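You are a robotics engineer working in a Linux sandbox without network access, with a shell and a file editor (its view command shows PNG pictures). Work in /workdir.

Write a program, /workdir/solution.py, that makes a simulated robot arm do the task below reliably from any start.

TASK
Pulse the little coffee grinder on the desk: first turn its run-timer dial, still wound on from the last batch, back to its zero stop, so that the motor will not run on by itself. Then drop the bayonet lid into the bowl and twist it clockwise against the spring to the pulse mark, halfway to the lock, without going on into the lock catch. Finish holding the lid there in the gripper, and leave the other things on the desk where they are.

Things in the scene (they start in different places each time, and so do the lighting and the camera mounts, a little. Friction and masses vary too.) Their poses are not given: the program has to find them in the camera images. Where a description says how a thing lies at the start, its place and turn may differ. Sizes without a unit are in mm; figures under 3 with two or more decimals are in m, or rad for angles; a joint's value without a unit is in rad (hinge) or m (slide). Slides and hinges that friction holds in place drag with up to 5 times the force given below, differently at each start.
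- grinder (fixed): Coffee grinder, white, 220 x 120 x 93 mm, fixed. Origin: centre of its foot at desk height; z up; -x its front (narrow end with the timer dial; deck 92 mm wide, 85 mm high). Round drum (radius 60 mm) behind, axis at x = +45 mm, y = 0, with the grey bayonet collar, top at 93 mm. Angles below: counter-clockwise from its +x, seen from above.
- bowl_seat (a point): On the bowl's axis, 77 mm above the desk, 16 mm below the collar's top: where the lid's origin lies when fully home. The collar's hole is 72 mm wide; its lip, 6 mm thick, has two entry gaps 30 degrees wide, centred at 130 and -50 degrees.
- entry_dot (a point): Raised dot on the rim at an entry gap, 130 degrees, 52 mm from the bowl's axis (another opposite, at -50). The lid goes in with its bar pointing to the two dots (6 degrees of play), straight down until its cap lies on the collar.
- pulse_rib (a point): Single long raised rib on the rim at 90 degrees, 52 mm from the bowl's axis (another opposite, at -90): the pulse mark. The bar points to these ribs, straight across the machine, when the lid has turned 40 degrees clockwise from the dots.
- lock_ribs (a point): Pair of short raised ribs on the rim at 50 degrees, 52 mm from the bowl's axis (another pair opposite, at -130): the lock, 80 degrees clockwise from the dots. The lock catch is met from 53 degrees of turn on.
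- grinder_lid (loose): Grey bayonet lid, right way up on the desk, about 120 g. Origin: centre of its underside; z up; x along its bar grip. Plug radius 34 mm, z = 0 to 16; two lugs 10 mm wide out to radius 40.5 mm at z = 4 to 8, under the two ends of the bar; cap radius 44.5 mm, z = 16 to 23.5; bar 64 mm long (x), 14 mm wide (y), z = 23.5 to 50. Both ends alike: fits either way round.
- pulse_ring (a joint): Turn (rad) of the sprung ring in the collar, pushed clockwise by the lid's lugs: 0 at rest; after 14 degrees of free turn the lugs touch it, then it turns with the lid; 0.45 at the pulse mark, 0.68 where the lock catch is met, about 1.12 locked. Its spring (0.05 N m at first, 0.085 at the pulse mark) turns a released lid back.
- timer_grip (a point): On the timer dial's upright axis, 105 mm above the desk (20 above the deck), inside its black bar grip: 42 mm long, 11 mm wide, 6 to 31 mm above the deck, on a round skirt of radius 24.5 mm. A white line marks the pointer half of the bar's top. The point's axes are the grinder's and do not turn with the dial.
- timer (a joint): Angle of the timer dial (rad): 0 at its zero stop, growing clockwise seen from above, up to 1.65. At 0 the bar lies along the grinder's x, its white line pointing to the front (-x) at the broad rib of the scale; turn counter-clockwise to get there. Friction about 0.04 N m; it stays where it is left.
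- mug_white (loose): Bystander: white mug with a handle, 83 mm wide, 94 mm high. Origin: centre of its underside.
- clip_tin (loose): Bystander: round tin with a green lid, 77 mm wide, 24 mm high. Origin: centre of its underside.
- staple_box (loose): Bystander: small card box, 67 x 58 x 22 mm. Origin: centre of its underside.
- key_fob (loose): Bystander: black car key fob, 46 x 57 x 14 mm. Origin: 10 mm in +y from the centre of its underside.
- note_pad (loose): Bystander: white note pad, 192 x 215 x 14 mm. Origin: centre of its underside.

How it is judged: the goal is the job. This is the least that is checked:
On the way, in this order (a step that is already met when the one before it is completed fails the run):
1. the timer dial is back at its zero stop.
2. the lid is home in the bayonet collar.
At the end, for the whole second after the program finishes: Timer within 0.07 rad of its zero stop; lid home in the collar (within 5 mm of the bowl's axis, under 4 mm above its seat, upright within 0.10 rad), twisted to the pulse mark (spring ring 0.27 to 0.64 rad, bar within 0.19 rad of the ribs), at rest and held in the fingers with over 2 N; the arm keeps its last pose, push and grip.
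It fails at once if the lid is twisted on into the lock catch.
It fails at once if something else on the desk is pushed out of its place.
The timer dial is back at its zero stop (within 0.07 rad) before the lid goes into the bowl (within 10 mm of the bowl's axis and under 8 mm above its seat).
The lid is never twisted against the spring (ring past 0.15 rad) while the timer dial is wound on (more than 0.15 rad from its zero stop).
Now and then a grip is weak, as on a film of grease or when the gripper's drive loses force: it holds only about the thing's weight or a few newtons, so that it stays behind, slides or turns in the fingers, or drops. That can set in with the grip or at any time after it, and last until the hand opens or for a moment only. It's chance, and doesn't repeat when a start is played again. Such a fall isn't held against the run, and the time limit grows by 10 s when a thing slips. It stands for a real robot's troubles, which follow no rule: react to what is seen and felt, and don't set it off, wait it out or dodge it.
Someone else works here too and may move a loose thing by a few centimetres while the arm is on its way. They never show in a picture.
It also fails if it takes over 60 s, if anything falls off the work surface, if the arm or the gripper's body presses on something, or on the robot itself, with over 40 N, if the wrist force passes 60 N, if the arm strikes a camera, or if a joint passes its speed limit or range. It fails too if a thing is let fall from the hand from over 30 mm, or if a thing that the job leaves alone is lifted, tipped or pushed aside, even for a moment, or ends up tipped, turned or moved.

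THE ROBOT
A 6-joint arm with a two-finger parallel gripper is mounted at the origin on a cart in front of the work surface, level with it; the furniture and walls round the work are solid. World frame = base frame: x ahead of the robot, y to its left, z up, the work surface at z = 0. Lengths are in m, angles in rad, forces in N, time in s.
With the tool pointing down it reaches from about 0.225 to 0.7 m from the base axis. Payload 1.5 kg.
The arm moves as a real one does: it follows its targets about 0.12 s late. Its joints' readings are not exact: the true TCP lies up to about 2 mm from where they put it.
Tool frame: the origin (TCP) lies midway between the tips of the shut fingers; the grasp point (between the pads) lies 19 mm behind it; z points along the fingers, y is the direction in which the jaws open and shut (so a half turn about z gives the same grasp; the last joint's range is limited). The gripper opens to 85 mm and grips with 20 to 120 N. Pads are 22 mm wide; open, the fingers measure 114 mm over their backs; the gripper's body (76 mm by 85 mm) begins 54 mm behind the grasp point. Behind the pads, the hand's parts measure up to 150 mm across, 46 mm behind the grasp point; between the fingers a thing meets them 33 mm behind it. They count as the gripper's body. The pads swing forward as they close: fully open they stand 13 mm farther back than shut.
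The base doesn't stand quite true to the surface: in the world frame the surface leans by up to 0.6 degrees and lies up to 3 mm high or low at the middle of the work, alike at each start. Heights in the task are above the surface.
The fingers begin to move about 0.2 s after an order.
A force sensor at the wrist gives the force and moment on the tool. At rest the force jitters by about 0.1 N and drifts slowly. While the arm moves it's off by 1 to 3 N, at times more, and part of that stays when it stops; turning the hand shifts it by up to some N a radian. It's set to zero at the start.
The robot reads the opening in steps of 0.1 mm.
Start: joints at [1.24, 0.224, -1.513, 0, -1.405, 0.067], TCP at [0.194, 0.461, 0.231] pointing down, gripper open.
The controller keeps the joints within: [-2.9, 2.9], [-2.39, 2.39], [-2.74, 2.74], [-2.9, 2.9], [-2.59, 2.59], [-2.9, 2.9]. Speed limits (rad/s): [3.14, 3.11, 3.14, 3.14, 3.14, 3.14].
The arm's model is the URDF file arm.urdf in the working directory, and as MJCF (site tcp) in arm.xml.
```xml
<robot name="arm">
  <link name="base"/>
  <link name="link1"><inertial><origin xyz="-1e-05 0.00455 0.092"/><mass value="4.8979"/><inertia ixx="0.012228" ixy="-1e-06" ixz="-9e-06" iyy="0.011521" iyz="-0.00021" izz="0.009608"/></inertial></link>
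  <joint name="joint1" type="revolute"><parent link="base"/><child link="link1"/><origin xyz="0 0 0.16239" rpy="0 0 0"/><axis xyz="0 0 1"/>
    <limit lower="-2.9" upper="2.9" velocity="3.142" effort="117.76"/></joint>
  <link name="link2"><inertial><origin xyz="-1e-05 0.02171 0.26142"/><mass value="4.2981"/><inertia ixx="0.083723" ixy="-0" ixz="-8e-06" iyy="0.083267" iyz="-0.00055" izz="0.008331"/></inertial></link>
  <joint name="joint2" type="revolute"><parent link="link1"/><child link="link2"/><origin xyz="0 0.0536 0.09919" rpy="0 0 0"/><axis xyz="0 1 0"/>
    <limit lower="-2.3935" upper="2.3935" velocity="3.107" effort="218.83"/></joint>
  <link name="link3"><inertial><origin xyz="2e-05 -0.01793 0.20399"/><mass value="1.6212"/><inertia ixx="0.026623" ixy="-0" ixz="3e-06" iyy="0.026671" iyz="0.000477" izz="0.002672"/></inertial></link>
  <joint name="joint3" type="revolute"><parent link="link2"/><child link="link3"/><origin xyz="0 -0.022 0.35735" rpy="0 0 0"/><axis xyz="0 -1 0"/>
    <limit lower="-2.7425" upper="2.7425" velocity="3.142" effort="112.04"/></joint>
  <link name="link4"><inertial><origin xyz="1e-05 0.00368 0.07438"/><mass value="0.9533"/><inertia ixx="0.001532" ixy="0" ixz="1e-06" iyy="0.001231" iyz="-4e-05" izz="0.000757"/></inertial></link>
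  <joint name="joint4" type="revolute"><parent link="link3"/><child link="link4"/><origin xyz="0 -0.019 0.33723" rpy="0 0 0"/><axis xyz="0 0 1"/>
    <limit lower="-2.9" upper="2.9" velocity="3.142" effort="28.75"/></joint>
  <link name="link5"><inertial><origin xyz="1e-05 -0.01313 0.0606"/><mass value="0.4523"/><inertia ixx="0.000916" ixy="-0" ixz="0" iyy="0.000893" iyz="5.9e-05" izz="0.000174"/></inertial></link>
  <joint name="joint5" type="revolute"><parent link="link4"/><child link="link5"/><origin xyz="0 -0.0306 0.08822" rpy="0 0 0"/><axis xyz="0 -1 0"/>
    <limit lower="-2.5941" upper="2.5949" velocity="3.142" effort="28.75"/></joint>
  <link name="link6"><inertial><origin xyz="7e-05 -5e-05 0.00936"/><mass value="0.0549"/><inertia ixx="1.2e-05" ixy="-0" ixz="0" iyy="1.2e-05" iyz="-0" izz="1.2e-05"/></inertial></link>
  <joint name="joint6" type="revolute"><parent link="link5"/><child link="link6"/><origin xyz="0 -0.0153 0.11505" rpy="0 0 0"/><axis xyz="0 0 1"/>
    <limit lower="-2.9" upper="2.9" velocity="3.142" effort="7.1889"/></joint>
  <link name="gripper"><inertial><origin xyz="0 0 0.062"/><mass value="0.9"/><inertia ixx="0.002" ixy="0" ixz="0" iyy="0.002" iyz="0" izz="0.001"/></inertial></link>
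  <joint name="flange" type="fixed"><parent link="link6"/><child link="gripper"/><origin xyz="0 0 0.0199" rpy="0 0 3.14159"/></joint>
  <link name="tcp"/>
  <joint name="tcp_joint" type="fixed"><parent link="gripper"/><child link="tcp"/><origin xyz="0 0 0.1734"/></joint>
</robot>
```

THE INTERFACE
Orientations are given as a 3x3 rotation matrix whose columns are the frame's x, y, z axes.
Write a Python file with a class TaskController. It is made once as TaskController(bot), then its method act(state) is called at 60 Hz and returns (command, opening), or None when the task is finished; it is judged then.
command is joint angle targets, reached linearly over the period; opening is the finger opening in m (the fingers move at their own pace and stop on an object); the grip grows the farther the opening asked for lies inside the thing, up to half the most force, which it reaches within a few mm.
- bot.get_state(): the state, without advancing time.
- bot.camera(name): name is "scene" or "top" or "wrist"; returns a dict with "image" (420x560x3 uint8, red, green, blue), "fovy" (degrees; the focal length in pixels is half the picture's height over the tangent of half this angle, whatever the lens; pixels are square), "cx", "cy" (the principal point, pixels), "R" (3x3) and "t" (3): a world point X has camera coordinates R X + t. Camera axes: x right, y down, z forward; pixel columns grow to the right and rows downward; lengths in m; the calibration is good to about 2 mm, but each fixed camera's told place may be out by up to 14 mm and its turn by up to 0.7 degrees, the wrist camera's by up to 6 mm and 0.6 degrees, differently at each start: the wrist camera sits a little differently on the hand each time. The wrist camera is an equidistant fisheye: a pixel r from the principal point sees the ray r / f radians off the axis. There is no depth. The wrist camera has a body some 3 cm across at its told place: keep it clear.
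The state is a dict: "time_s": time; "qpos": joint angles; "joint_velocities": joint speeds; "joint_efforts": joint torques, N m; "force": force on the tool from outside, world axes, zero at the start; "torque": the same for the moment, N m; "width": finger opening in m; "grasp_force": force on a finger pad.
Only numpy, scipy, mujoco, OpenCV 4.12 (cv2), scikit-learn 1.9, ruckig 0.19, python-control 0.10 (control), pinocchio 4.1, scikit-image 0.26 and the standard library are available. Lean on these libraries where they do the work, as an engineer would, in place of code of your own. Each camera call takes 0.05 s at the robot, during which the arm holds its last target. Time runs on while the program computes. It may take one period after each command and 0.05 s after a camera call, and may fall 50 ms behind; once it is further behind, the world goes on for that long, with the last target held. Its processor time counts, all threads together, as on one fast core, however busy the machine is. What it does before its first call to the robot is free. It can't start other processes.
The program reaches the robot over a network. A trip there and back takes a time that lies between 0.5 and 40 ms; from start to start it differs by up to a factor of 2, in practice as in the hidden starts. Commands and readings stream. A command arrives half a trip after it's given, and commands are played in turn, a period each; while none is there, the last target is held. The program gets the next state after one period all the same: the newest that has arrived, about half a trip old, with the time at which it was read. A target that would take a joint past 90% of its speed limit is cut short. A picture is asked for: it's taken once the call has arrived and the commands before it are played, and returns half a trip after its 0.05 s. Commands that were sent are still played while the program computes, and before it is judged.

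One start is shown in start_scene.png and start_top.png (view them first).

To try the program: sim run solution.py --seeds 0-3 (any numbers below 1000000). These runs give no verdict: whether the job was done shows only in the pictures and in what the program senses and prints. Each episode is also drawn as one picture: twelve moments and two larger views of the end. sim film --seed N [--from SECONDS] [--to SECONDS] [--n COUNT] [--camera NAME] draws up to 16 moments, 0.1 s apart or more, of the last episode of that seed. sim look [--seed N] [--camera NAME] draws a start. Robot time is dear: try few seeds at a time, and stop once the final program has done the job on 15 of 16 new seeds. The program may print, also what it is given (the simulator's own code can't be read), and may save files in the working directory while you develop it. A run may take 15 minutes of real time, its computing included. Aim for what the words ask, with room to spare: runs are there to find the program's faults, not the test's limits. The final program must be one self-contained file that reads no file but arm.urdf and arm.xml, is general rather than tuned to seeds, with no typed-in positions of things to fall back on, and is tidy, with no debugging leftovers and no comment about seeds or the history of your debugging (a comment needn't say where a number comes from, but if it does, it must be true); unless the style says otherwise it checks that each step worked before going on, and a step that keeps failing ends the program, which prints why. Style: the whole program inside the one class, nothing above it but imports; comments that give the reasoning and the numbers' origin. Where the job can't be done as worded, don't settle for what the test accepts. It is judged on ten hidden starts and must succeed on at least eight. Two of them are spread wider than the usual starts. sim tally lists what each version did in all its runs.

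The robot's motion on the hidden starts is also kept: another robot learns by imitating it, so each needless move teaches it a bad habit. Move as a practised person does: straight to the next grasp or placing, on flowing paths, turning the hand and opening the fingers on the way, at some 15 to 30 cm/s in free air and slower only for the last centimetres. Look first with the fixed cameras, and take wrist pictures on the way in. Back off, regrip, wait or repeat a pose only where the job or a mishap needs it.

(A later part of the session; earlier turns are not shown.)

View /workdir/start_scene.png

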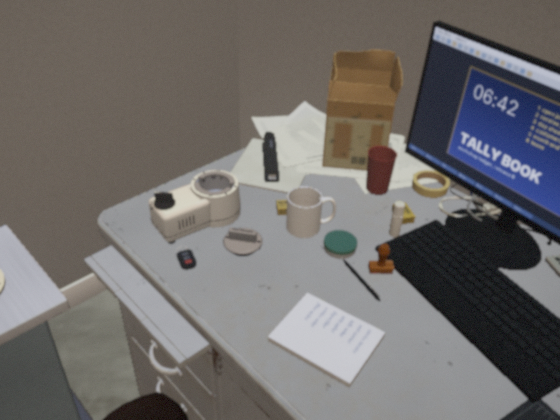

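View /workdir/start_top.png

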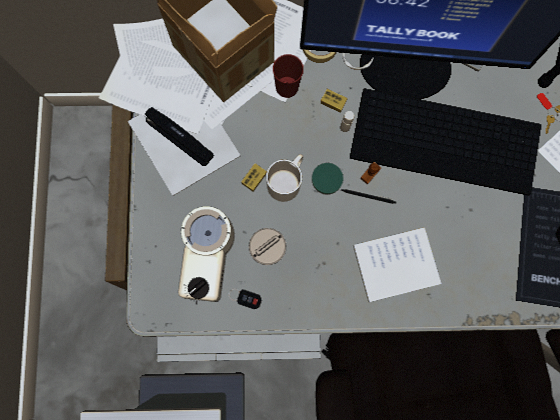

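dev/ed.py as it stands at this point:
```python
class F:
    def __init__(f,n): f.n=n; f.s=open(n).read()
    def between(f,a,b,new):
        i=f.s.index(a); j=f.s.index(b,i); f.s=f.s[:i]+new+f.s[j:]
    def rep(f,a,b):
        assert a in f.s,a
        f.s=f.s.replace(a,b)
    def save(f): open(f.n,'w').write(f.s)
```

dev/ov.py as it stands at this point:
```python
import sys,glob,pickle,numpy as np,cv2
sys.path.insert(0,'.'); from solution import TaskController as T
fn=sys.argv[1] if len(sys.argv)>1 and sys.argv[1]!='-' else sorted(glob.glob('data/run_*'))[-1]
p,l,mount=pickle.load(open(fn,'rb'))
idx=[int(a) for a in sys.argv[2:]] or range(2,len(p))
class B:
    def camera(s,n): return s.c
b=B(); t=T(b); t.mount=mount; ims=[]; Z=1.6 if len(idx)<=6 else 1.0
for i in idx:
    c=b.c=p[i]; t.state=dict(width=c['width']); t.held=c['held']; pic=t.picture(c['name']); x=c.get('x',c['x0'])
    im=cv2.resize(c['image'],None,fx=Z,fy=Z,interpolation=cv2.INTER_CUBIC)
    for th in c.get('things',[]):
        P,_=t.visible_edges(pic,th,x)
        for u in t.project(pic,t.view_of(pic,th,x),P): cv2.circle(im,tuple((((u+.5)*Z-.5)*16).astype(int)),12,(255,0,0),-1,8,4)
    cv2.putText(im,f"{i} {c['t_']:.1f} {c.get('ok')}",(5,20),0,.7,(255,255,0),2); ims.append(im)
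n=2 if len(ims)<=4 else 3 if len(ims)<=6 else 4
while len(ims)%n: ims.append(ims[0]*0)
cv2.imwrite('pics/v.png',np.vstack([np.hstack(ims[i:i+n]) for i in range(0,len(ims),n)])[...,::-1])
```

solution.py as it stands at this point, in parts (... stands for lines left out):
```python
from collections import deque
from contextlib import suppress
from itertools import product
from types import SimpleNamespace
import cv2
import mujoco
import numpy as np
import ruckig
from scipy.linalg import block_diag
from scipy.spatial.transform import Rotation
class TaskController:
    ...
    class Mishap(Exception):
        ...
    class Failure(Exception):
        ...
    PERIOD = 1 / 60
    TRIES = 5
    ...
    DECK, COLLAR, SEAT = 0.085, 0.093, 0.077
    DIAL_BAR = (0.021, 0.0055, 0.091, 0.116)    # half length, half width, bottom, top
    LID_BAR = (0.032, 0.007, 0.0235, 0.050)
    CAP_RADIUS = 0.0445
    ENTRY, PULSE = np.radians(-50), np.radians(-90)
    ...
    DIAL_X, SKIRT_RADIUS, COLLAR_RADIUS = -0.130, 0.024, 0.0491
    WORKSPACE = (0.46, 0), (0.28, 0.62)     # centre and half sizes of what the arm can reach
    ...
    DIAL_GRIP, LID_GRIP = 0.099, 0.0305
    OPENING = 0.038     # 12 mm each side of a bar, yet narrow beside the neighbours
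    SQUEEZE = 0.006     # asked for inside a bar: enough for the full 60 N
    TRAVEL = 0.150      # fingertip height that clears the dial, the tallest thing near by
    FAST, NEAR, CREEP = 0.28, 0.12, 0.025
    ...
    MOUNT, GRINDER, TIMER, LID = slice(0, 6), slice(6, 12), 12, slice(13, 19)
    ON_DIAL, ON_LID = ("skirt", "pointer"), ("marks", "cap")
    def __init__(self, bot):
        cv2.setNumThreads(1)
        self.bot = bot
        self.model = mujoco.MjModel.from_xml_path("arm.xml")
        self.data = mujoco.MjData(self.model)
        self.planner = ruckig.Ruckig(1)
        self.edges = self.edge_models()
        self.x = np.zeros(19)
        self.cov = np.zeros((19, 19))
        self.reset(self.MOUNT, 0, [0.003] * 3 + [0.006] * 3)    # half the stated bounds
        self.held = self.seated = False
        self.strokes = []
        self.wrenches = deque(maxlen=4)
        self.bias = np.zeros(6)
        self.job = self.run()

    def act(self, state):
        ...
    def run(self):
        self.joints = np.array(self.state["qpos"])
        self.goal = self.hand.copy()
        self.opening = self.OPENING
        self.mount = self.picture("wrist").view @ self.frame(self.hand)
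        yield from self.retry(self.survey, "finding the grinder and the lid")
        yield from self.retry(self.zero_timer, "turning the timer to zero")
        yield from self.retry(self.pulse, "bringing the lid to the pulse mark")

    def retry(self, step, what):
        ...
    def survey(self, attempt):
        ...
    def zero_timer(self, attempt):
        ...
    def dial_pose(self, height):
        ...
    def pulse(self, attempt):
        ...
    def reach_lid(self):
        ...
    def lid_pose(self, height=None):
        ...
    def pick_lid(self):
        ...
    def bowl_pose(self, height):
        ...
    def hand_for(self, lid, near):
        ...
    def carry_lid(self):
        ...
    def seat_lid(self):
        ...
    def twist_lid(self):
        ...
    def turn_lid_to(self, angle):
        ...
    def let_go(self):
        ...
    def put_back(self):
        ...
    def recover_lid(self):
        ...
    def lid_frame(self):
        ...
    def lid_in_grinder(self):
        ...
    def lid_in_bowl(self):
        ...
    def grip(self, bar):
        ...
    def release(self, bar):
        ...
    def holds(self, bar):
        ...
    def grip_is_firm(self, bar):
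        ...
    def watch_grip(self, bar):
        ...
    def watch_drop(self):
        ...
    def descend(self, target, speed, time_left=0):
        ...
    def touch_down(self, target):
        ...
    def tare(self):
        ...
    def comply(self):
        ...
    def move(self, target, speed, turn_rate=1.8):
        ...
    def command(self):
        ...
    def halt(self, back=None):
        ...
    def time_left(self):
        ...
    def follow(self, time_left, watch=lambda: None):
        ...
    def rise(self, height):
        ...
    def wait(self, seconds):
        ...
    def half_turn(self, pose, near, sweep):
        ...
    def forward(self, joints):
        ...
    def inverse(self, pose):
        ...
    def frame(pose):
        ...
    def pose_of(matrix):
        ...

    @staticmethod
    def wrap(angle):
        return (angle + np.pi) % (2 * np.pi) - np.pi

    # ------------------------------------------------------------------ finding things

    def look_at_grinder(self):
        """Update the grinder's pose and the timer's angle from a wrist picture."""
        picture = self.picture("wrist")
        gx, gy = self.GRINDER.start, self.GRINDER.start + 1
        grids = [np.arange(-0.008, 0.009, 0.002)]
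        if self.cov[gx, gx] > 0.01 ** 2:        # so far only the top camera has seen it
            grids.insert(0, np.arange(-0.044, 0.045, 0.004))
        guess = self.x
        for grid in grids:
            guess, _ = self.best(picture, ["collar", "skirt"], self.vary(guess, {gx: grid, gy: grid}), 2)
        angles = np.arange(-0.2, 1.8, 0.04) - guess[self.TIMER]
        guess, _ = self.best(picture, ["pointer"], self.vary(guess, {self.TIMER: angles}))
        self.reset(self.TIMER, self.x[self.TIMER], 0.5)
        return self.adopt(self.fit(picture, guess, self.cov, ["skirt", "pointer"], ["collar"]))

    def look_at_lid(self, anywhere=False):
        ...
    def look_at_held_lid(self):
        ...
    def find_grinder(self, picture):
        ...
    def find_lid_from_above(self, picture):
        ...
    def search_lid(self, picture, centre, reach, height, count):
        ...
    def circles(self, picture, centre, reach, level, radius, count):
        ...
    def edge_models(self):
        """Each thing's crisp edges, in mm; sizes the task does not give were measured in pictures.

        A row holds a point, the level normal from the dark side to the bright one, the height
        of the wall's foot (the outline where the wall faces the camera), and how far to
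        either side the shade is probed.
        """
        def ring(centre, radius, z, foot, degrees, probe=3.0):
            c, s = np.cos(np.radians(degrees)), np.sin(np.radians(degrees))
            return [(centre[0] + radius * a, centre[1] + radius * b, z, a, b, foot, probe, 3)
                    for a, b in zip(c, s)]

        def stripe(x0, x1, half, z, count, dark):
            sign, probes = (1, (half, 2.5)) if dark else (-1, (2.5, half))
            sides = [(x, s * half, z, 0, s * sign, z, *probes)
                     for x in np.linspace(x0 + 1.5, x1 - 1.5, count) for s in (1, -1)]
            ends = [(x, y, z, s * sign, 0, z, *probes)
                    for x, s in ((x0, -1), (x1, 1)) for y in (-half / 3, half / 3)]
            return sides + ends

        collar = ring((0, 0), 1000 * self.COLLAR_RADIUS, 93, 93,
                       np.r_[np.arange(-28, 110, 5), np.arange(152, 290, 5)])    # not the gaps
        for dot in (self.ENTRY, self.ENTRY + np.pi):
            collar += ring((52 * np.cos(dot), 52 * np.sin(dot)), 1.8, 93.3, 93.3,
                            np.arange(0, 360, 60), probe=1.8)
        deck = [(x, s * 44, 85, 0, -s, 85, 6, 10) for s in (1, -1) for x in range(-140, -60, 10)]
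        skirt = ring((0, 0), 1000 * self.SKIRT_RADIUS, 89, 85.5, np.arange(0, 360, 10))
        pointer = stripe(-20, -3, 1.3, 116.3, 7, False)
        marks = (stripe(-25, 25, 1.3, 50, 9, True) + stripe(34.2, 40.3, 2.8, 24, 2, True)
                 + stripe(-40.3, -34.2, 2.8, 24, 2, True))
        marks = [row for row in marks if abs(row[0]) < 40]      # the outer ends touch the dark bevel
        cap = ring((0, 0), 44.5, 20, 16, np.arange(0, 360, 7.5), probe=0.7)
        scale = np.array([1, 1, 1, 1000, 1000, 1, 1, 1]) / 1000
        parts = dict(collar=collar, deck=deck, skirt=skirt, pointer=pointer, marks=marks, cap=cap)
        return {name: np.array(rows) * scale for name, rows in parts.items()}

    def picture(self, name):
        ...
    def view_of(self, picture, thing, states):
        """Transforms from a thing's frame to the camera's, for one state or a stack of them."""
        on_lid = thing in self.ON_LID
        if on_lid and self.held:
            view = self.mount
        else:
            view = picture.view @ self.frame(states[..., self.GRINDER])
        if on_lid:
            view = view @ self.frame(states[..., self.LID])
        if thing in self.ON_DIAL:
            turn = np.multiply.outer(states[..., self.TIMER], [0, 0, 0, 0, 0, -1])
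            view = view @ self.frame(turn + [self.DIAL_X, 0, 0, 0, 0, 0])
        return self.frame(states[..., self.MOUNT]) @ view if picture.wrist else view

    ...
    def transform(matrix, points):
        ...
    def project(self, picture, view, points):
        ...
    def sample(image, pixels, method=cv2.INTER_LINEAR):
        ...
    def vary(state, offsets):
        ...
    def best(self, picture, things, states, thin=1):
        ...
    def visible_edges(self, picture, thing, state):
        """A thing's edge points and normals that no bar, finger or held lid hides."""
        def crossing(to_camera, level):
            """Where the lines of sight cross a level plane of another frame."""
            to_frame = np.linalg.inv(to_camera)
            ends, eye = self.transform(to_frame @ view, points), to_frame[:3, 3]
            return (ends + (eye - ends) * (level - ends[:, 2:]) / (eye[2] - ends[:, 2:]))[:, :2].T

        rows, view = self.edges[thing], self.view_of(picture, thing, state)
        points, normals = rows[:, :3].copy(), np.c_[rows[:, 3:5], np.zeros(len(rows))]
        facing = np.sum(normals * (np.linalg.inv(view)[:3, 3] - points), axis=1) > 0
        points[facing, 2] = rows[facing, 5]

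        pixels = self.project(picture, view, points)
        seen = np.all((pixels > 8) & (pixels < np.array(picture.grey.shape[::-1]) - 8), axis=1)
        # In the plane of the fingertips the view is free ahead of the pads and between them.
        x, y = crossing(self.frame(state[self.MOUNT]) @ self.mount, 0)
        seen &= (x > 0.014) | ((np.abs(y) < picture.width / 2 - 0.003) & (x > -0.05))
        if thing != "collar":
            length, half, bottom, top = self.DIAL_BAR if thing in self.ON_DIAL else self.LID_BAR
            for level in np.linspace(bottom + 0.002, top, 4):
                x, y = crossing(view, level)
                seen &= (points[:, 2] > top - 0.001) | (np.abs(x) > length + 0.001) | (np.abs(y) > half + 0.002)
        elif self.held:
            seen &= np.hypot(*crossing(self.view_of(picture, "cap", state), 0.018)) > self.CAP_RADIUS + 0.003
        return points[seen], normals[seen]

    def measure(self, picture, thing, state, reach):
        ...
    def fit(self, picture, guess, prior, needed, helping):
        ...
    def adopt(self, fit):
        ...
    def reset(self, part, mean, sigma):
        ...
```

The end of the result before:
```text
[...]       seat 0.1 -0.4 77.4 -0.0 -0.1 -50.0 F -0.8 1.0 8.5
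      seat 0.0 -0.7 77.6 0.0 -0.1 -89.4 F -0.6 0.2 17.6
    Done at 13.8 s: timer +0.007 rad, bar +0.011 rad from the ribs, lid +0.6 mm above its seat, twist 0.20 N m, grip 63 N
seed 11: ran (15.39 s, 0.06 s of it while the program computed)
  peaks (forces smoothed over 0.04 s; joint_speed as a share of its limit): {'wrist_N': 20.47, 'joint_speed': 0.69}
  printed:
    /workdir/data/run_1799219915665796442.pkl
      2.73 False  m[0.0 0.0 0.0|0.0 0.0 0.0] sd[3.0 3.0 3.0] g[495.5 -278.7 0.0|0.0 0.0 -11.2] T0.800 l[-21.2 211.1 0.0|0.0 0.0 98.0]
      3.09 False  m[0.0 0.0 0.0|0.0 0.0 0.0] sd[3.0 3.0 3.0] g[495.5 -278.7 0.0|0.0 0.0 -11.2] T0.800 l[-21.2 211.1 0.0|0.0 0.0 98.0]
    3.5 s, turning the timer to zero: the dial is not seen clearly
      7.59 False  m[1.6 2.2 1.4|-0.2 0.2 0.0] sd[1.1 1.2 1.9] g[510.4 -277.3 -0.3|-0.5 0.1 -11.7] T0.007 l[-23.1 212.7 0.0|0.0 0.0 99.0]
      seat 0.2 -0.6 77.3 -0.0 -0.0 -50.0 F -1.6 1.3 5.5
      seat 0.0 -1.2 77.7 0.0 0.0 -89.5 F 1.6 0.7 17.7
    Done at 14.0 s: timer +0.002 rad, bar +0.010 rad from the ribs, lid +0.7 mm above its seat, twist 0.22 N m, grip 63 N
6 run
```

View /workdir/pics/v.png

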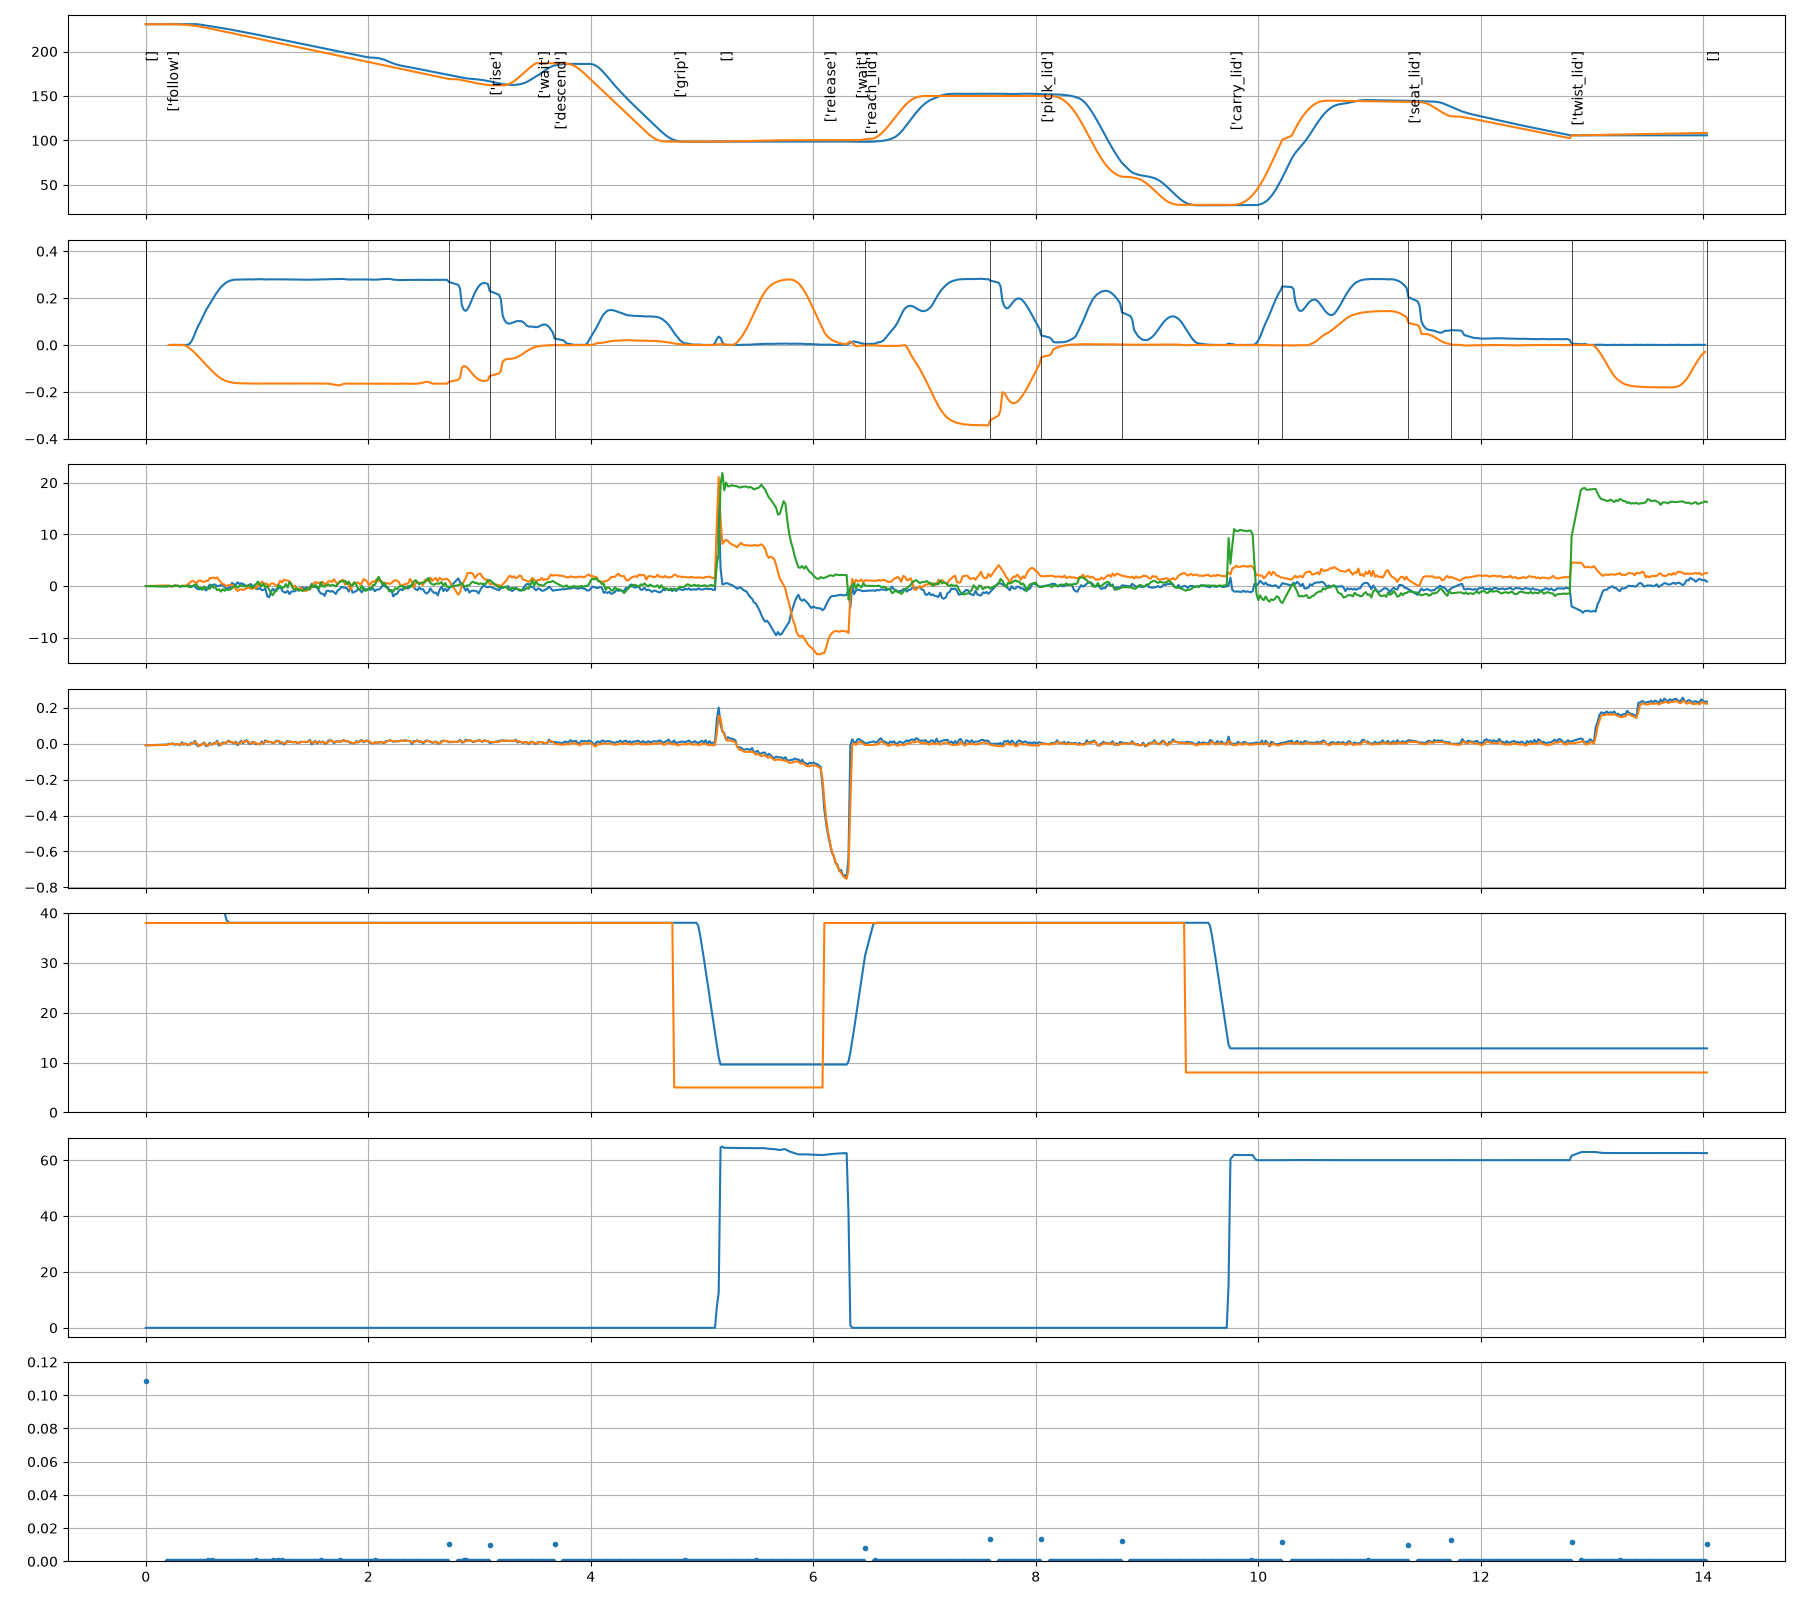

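```bash
cd /workdir; python - <<'E'
import pickle,numpy as np
np.set_printoptions(precision=1,suppress=True,linewidth=150)
p,l,_=pickle.load(open('data/run_1799219915665796442.pkl','rb'))
for s in l:
    if (12.6<s['time_s']<13.0) or (s['time_s']>13 and round(s['time_s']*60)%8==0) or (5.0<s['time_s']<6.4 and round(s['time_s']*60)%5==0): print(round(s['time_s'],2),s['hand'][:3]*1e3,(s['cmd']-s['hand'])[:3]*1e3,s['wrench'][:3])
E
sed -i "s/x=c.get('x',c\['x0'\])/x=c['x'] if c.get('ok') else c.get('guess',c['x0'])/" dev/ov.py; python dev/ov.py - 2 3 4 6
```

View /workdir/pics/v.png

```text
5.08 [ 379.7 -247.9   98.5] [-0.  -0.   0.2] [ 0.2 -0.1  0.8]
5.17 [ 381.2 -246.9   98.6] [-1.4 -0.7  0. ] [10.6 15.1 13.7]
5.25 [ 381.2 -246.8   98.6] [-1.4 -0.6  0.3] [ 1.1  6.7 20. ]
5.33 [ 381.2 -246.8   98.6] [-1.4 -0.5  0.5] [ 0.3  5.9 19.9]
5.42 [ 381.2 -246.9   98.6] [-1.4 -0.3  0.7] [-0.6  6.  19.8]
5.5 [ 381.  -247.1   98.6] [-1.2 -0.   1. ] [-3.   6.  19.6]
5.58 [ 380.7 -247.3   98.6] [-1.   0.3  1.2] [-6.1  4.8 19. ]
5.67 [ 380.5 -247.7   98.7] [-0.9  0.7  1.3] [-8.5  2.7 16.1]
5.75 [ 380.2 -248.1   98.7] [-0.8  1.1  1.5] [-7.6 -2.  16.8]
5.83 [ 379.9 -248.4   98.7] [-0.6  1.4  1.5] [-2.9 -8.8  7.2]
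5.92 [ 379.7 -248.9   98.8] [-0.5  1.4  1.5] [ -2.  -11.7   4.3]
6.0 [ 379.6 -249.2   98.8] [-0.4  1.3  1.5] [ -3.4 -14.    3. ]
6.08 [ 379.6 -249.3   98.8] [-0.4  1.   1.5] [ -3.8 -14.9   2.3]
6.17 [ 379.6 -249.4   98.8] [-0.4  1.1  1.5] [ -1.4 -11.2   2.7]
6.25 [ 379.5 -249.4   98.8] [-0.3  1.1  1.5] [ -1.  -10.6   2.8]
6.33 [ 379.5 -249.2   98.7] [-0.2  0.9  1.6] [-1.7 -7.4 -0.7]
12.62 [ 510.8 -277.3  110.5] [ 0.   0.1 -3.5] [-0.  -0.3  0.2]
12.63 [ 510.8 -277.3  110.2] [ 0.   0.1 -3.5] [ 0.  -0.2  0.1]
12.65 [ 510.8 -277.3  109.7] [ 0.   0.1 -3.5] [-0.  0. -0.]
12.67 [ 510.8 -277.3  109.3] [ 0.   0.1 -3.5] [-0.2 -0.  -0.3]
12.68 [ 510.8 -277.3  108.9] [ 0.   0.1 -3.5] [-0.1 -0.3 -0.4]
12.7 [ 510.8 -277.3  108.4] [ 0.   0.1 -3.5] [ 0.1 -0.3 -0.2]
12.72 [ 510.8 -277.3  108. ] [ 0.   0.1 -3.4] [ 0.2 -0.3 -0.2]
12.73 [ 510.8 -277.3  107.6] [ 0.   0.1 -3.5] [ 0.2 -0.2 -0.1]
12.75 [ 510.8 -277.2  107.2] [ 0.   0.  -3.5] [ 0.1 -0.1 -0.1]
12.77 [ 510.8 -277.3  106.8] [-0.   0.  -3.5] [ 0.2 -0.1 -0.1]
12.78 [ 510.8 -277.3  106.3] [ 0.   0.  -3.4] [ 0.3 -0.1 -0.1]
12.8 [ 510.8 -277.3  105.9] [ 0.   0.1 -3.5] [ 0.2 -0.1 -0.1]
12.82 [ 510.8 -277.3  105.7] [-0.   0.1  0. ] [-1.6  1.3  5.5]
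12.9 [ 510.9 -277.4  105.7] [-0.1  0.2  0.1] [-3.8  2.7 15.5]
12.92 [ 511.1 -277.4  105.7] [-0.3  0.2  0.1] [-4.4  2.5 20.1]
12.93 [ 511.2 -277.5  105.7] [-0.4  0.2  0.2] [-4.4  2.1 20.4]
12.95 [ 511.1 -277.5  105.7] [-0.4  0.3  0.2] [-4.2  1.8 20.2]
12.97 [ 511.1 -277.5  105.7] [-0.4  0.3  0.2] [-4.2  1.9 20. ]
12.98 [ 511.2 -277.5  105.7] [-0.4  0.3  0.3] [-4.2  1.9 20.1]
13.07 [ 511.2 -277.5  105.7] [-0.5  0.3  0.5] [-2.6  0.9 19. ]
13.2 [ 511.3 -277.5  105.7] [-0.6  0.3  0.8] [ 0.4  0.4 17.8]
13.33 [ 511.2 -277.5  105.7] [-0.6  0.3  1.1] [ 0.6  0.6 17.6]
13.47 [ 511.3 -277.5  105.7] [-0.7  0.3  1.4] [ 0.8  0.9 17.5]
13.6 [ 511.3 -277.5  105.7] [-0.7  0.3  1.8] [ 0.7  0.3 17.7]
13.73 [ 511.3 -277.5  105.7] [-0.8  0.3  2.1] [ 1.2  0.5 17.7]
13.87 [ 511.3 -277.5  105.7] [-0.8  0.3  2.4] [ 1.7  0.6 17.5]
14.0 [ 511.3 -277.5  105.7] [-0.8  0.3  2.7] [ 1.8  0.4 17.6]
```

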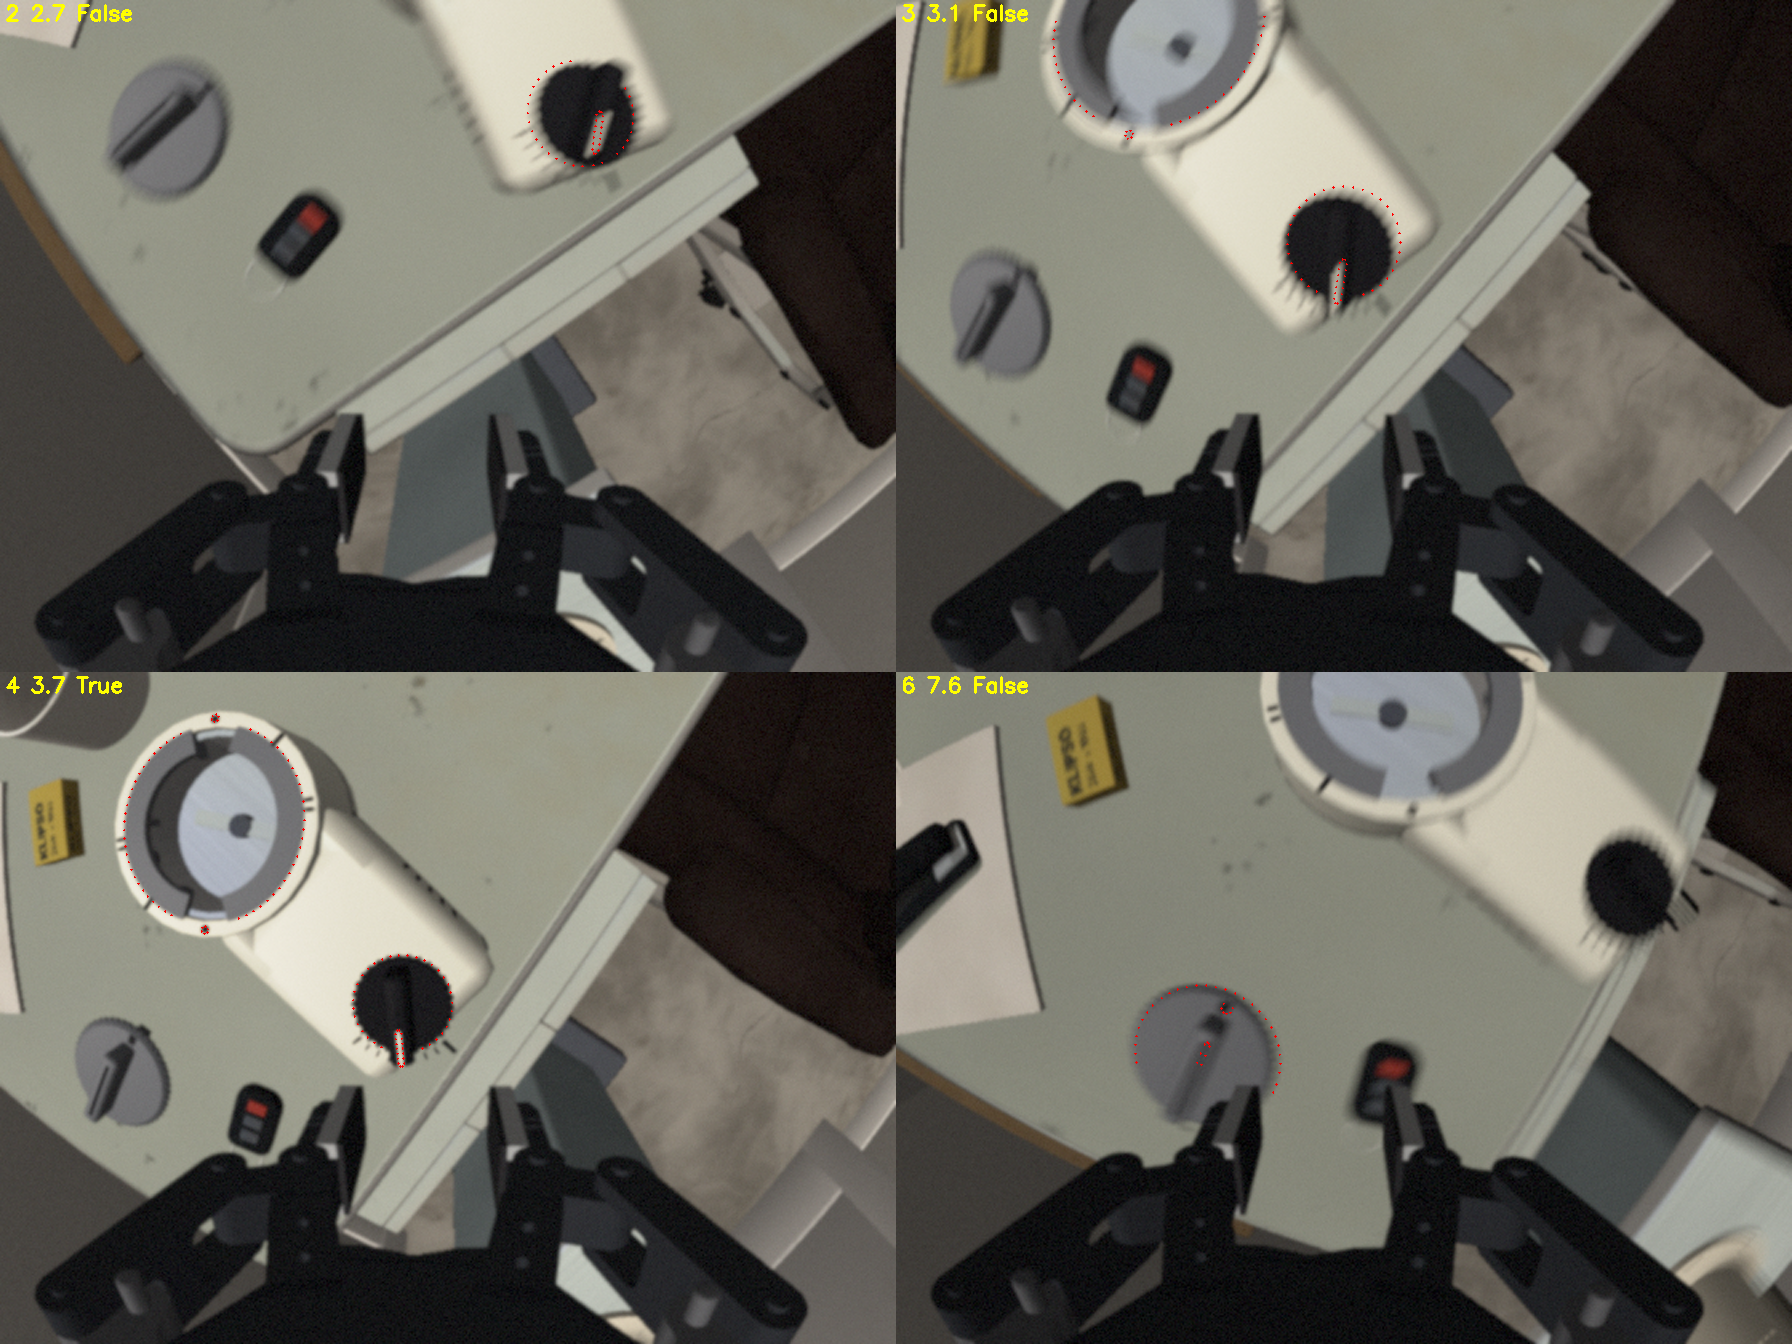

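```bash
cd /workdir; cat > dev/pads.py <<'E'
import sys,glob,pickle,numpy as np,cv2
sys.path.insert(0,'.'); from solution import TaskController as T
class B:
    def camera(s,n): return s.c
ims=[]
for fn in sorted(glob.glob('data/run_*'))[-8:]:
    p,l,mount=pickle.load(open(fn,'rb')); b=B(); t=T(b); b.c=c=p[0]; t.state=dict(width=c['width']); pic=t.picture('wrist'); x=p[-1]['x']
    V=t.frame(x[:6])@mount; Z=4
    im=cv2.resize((255*(c['image']/255.)**.6).astype('u1'),None,fx=Z,fy=Z,interpolation=cv2.INTER_CUBIC)
    P=np.array([(.011,s*c['width']/2,z) for s in(1,-1) for z in np.arange(.013,.051,.0046)]+[(xx,s*c['width']/2,.013) for s in(1,-1) for xx in(-.011,0)])
    for u in t.project(pic,V,P): cv2.circle(im,tuple((((u+.5)*Z-.5)*16).astype(int)),24,(255,0,0),-1,8,4)
    ims.append(np.hstack([im[250*Z:360*Z,95*Z:185*Z],im[250*Z:360*Z,335*Z:425*Z]]))
cv2.imwrite('pics/v.png',np.vstack([np.hstack(ims[i:i+2]) for i in range(0,8,2)])[...,::-1])
E
python dev/pads.py
```

View /workdir/pics/v.png

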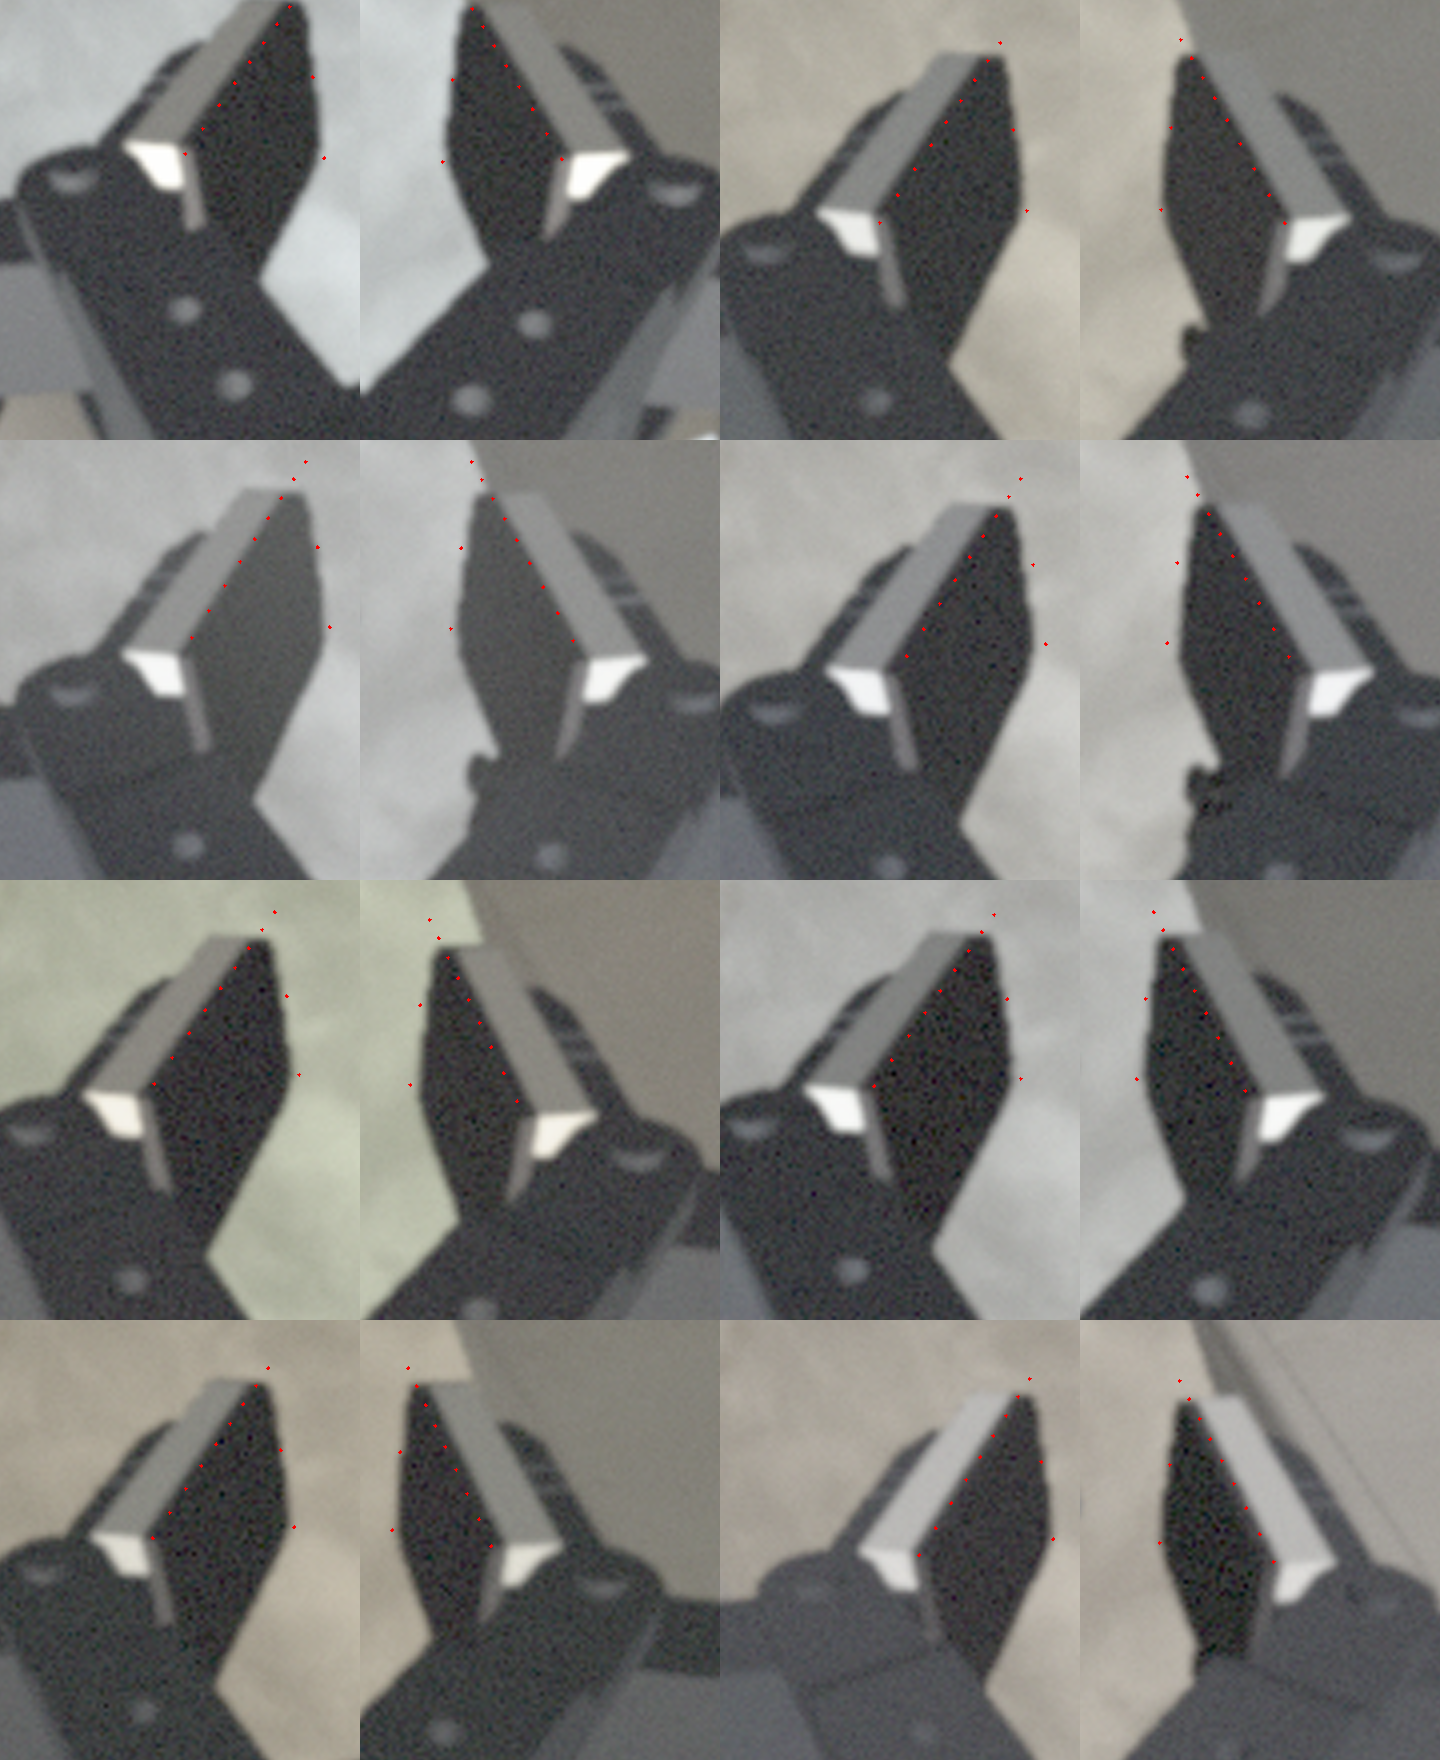

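```bash
cd /workdir; cat > dev/edit4.py <<'E'
from ed import F
f=F('solution.py'); rep=f.rep
rep('''        self.mount = self.picture("wrist").view @ self.frame(self.hand)
        yield from self.retry(self.survey, "finding the grinder and the lid")
''','''        open_hand = self.picture("wrist")
        self.mount = open_hand.view @ self.frame(self.hand)     # as told; the filter corrects it
        self.look_at_pads(open_hand)
        yield from self.retry(self.survey, "finding the grinder and the lid")
''')
rep('''    def look_at_grinder(self):''','''    def look_at_pads(self, picture):
        """The open pads show where the camera really sits.  Later pictures refine or replace this."""
        grid = np.arange(-0.008, 0.0081, 0.001)
        guess, _ = self.best(picture, ["pads"], self.vary(self.x, {0: grid, 1: grid, 2: grid[::2]}))
        self.adopt(self.fit(picture, guess, self.cov, ["pads"], []))

    def look_at_grinder(self):''')
rep('self.cov = np.zeros((19, 19))','self.cov = np.eye(19)')
rep('''        scale = np.array([1, 1''','''        # The side face of each open pad, in a frame with x across the jaws and y up the fingers:
        # its edge against the black gripping face, and its end against the bright metal.
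        pads = ([(s * 42.7, y, 11, s, 0, 11, 1.5, 1.5) for s in (1, -1) for y in range(19, 48, 4)]
                + [(s * x, 51, 11, 0, 1, 11, 2, 1.5) for s in (1, -1) for x in (44.5, 45.5, 46.5, 47.5)])
        scale = np.array([1, 1''')
rep('parts = dict(collar','parts = dict(pads=pads, collar')
rep('''        if on_lid and self.held:
            view = self.mount
''','''        if thing == "pads":
            view = self.mount[:, [1, 2, 0, 3]]
        elif on_lid and self.held:
            view = self.mount
''')
rep('''        facing = np.sum(''','''        if thing == "pads":
            return points, normals
        facing = np.sum(''')
f.save()
E
PYTHONPATH=dev python dev/edit4.py
cat > dev/pads2.py <<'E'
import sys,glob,pickle,numpy as np,cv2
sys.path.insert(0,'.'); from solution import TaskController as T
np.set_printoptions(precision=1,suppress=True,linewidth=150)
class B:
    def camera(s,n): return s.c
D=[]
for fn in sorted(glob.glob('data/run_*'))[-6:]+sorted(glob.glob('data/run_*'))[:4]:
    p,l,mount=pickle.load(open(fn,'rb')); b=B(); t=T(b); t.mount=mount; b.c=c=p[0]; t.state=dict(width=c['width']); pic=t.picture('wrist'); x=p[-1]['x']
    t.look_at_pads(pic)
    # where a point 30 mm below the TCP appears to be, under each calibration
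    d=(np.linalg.inv(t.frame(t.x[:6])@mount)@t.frame(x[:6])@mount@[0,0,0,1])[:3]*1e3
    desk=x[8]*1e3+d[2]+(x[7]+.25)*1e3*0.0105
    D.append(d); print(t.x[:3]*1e3,np.degrees(t.x[3:6]),x[:3]*1e3,np.degrees(x[3:6]),'diff in hand',d,'desk',round(desk,1),round(desk-d[2],1),x[6:8]*1e3)
print(np.mean(D,0),np.std(D,0))
E
python dev/pads2.py
```

```text
[ 2.4 -1.4 -4.9] [-0.   0.2  0. ] [ 2.6 -0.8 -2.6] [ 0.4 -0.  -0.1] diff in hand [-0.1  0.3 -2.5] desk -2.8 -0.3 [ 515.9 -384.1]
[ 2.2 -0.9 -7.1] [-0.2 -0.1 -0.2] [ 2.2 -0.2 -2.8] [-0.  -0.1 -0.3] diff in hand [-1.6  0.1 -4. ] desk -1.4 2.6 [556.4 -71.4]
[-1.8 -0.4 -4.1] [-0.1  0.2  0.4] [-2.2  0.4 -1. ] [0.1 0.2 0.3] diff in hand [-1.1  0.4 -3.1] desk -1.8 1.2 [ 535.  -106.6]
[-1.3 -1.6 -4.3] [-0.1 -0.  -0.2] [-2.2 -0.9 -1.7] [-0.2  0.1 -0.4] diff in hand [-1.8  0.3 -2.2] desk -2.3 -0.1 [ 499.6 -232.2]
[-2.7  0.4 -0.1] [-0.1 -0.2 -0.2] [-3.3  1.7  1.9] [-0.1 -0.2 -0.3] diff in hand [-1.8  0.4 -1.5] desk -2.0 -0.4 [572.4 -60. ]
[ 1.9  1.7 -0.6] [-0.1  0.1  0.3] [1.6 2.5 0.2] [-0.2  0.2  0. ] diff in hand [-1.1  0.1 -0.4] desk -2.8 -2.5 [ 511.3 -277.4]
[-3.3  0.3 -3.7] [-0.1 -0.1 -0.2] [-3.6  1.4 -1.3] [-0.1 -0.1 -0.3] diff in hand [-1.7  0.1 -2. ] desk -1.2 0.7 [ 588.7 -246.7]
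[ 1.   2.  -1.6] [-0.   0.1  0.3] [0.8 2.1 1. ] [-0.2  0.1  0.2] diff in hand [-1.2  0.3 -2.3] desk -1.3 0.9 [557.8 -47.2]
[ 0.5 -4.2  0.5] [ 0.  -0.1 -0.3] [ 0.4 -3.4  2.1] [-0.3 -0.1 -0.4] diff in hand [-2.   0.2 -0.9] desk -1.4 -0.4 [599.3 -79.8]
[ 1.7 -6.5 -2.1] [0.  0.1 0.2] [ 1.7 -5.4 -1.1] [-0.1 -0.   0.1] diff in hand [-1.7  0.2 -0.4] desk -2.1 -1.7 [ 559.9 -413.7]
[-1.4  0.3 -1.9] [0.5 0.1 1.1]
```

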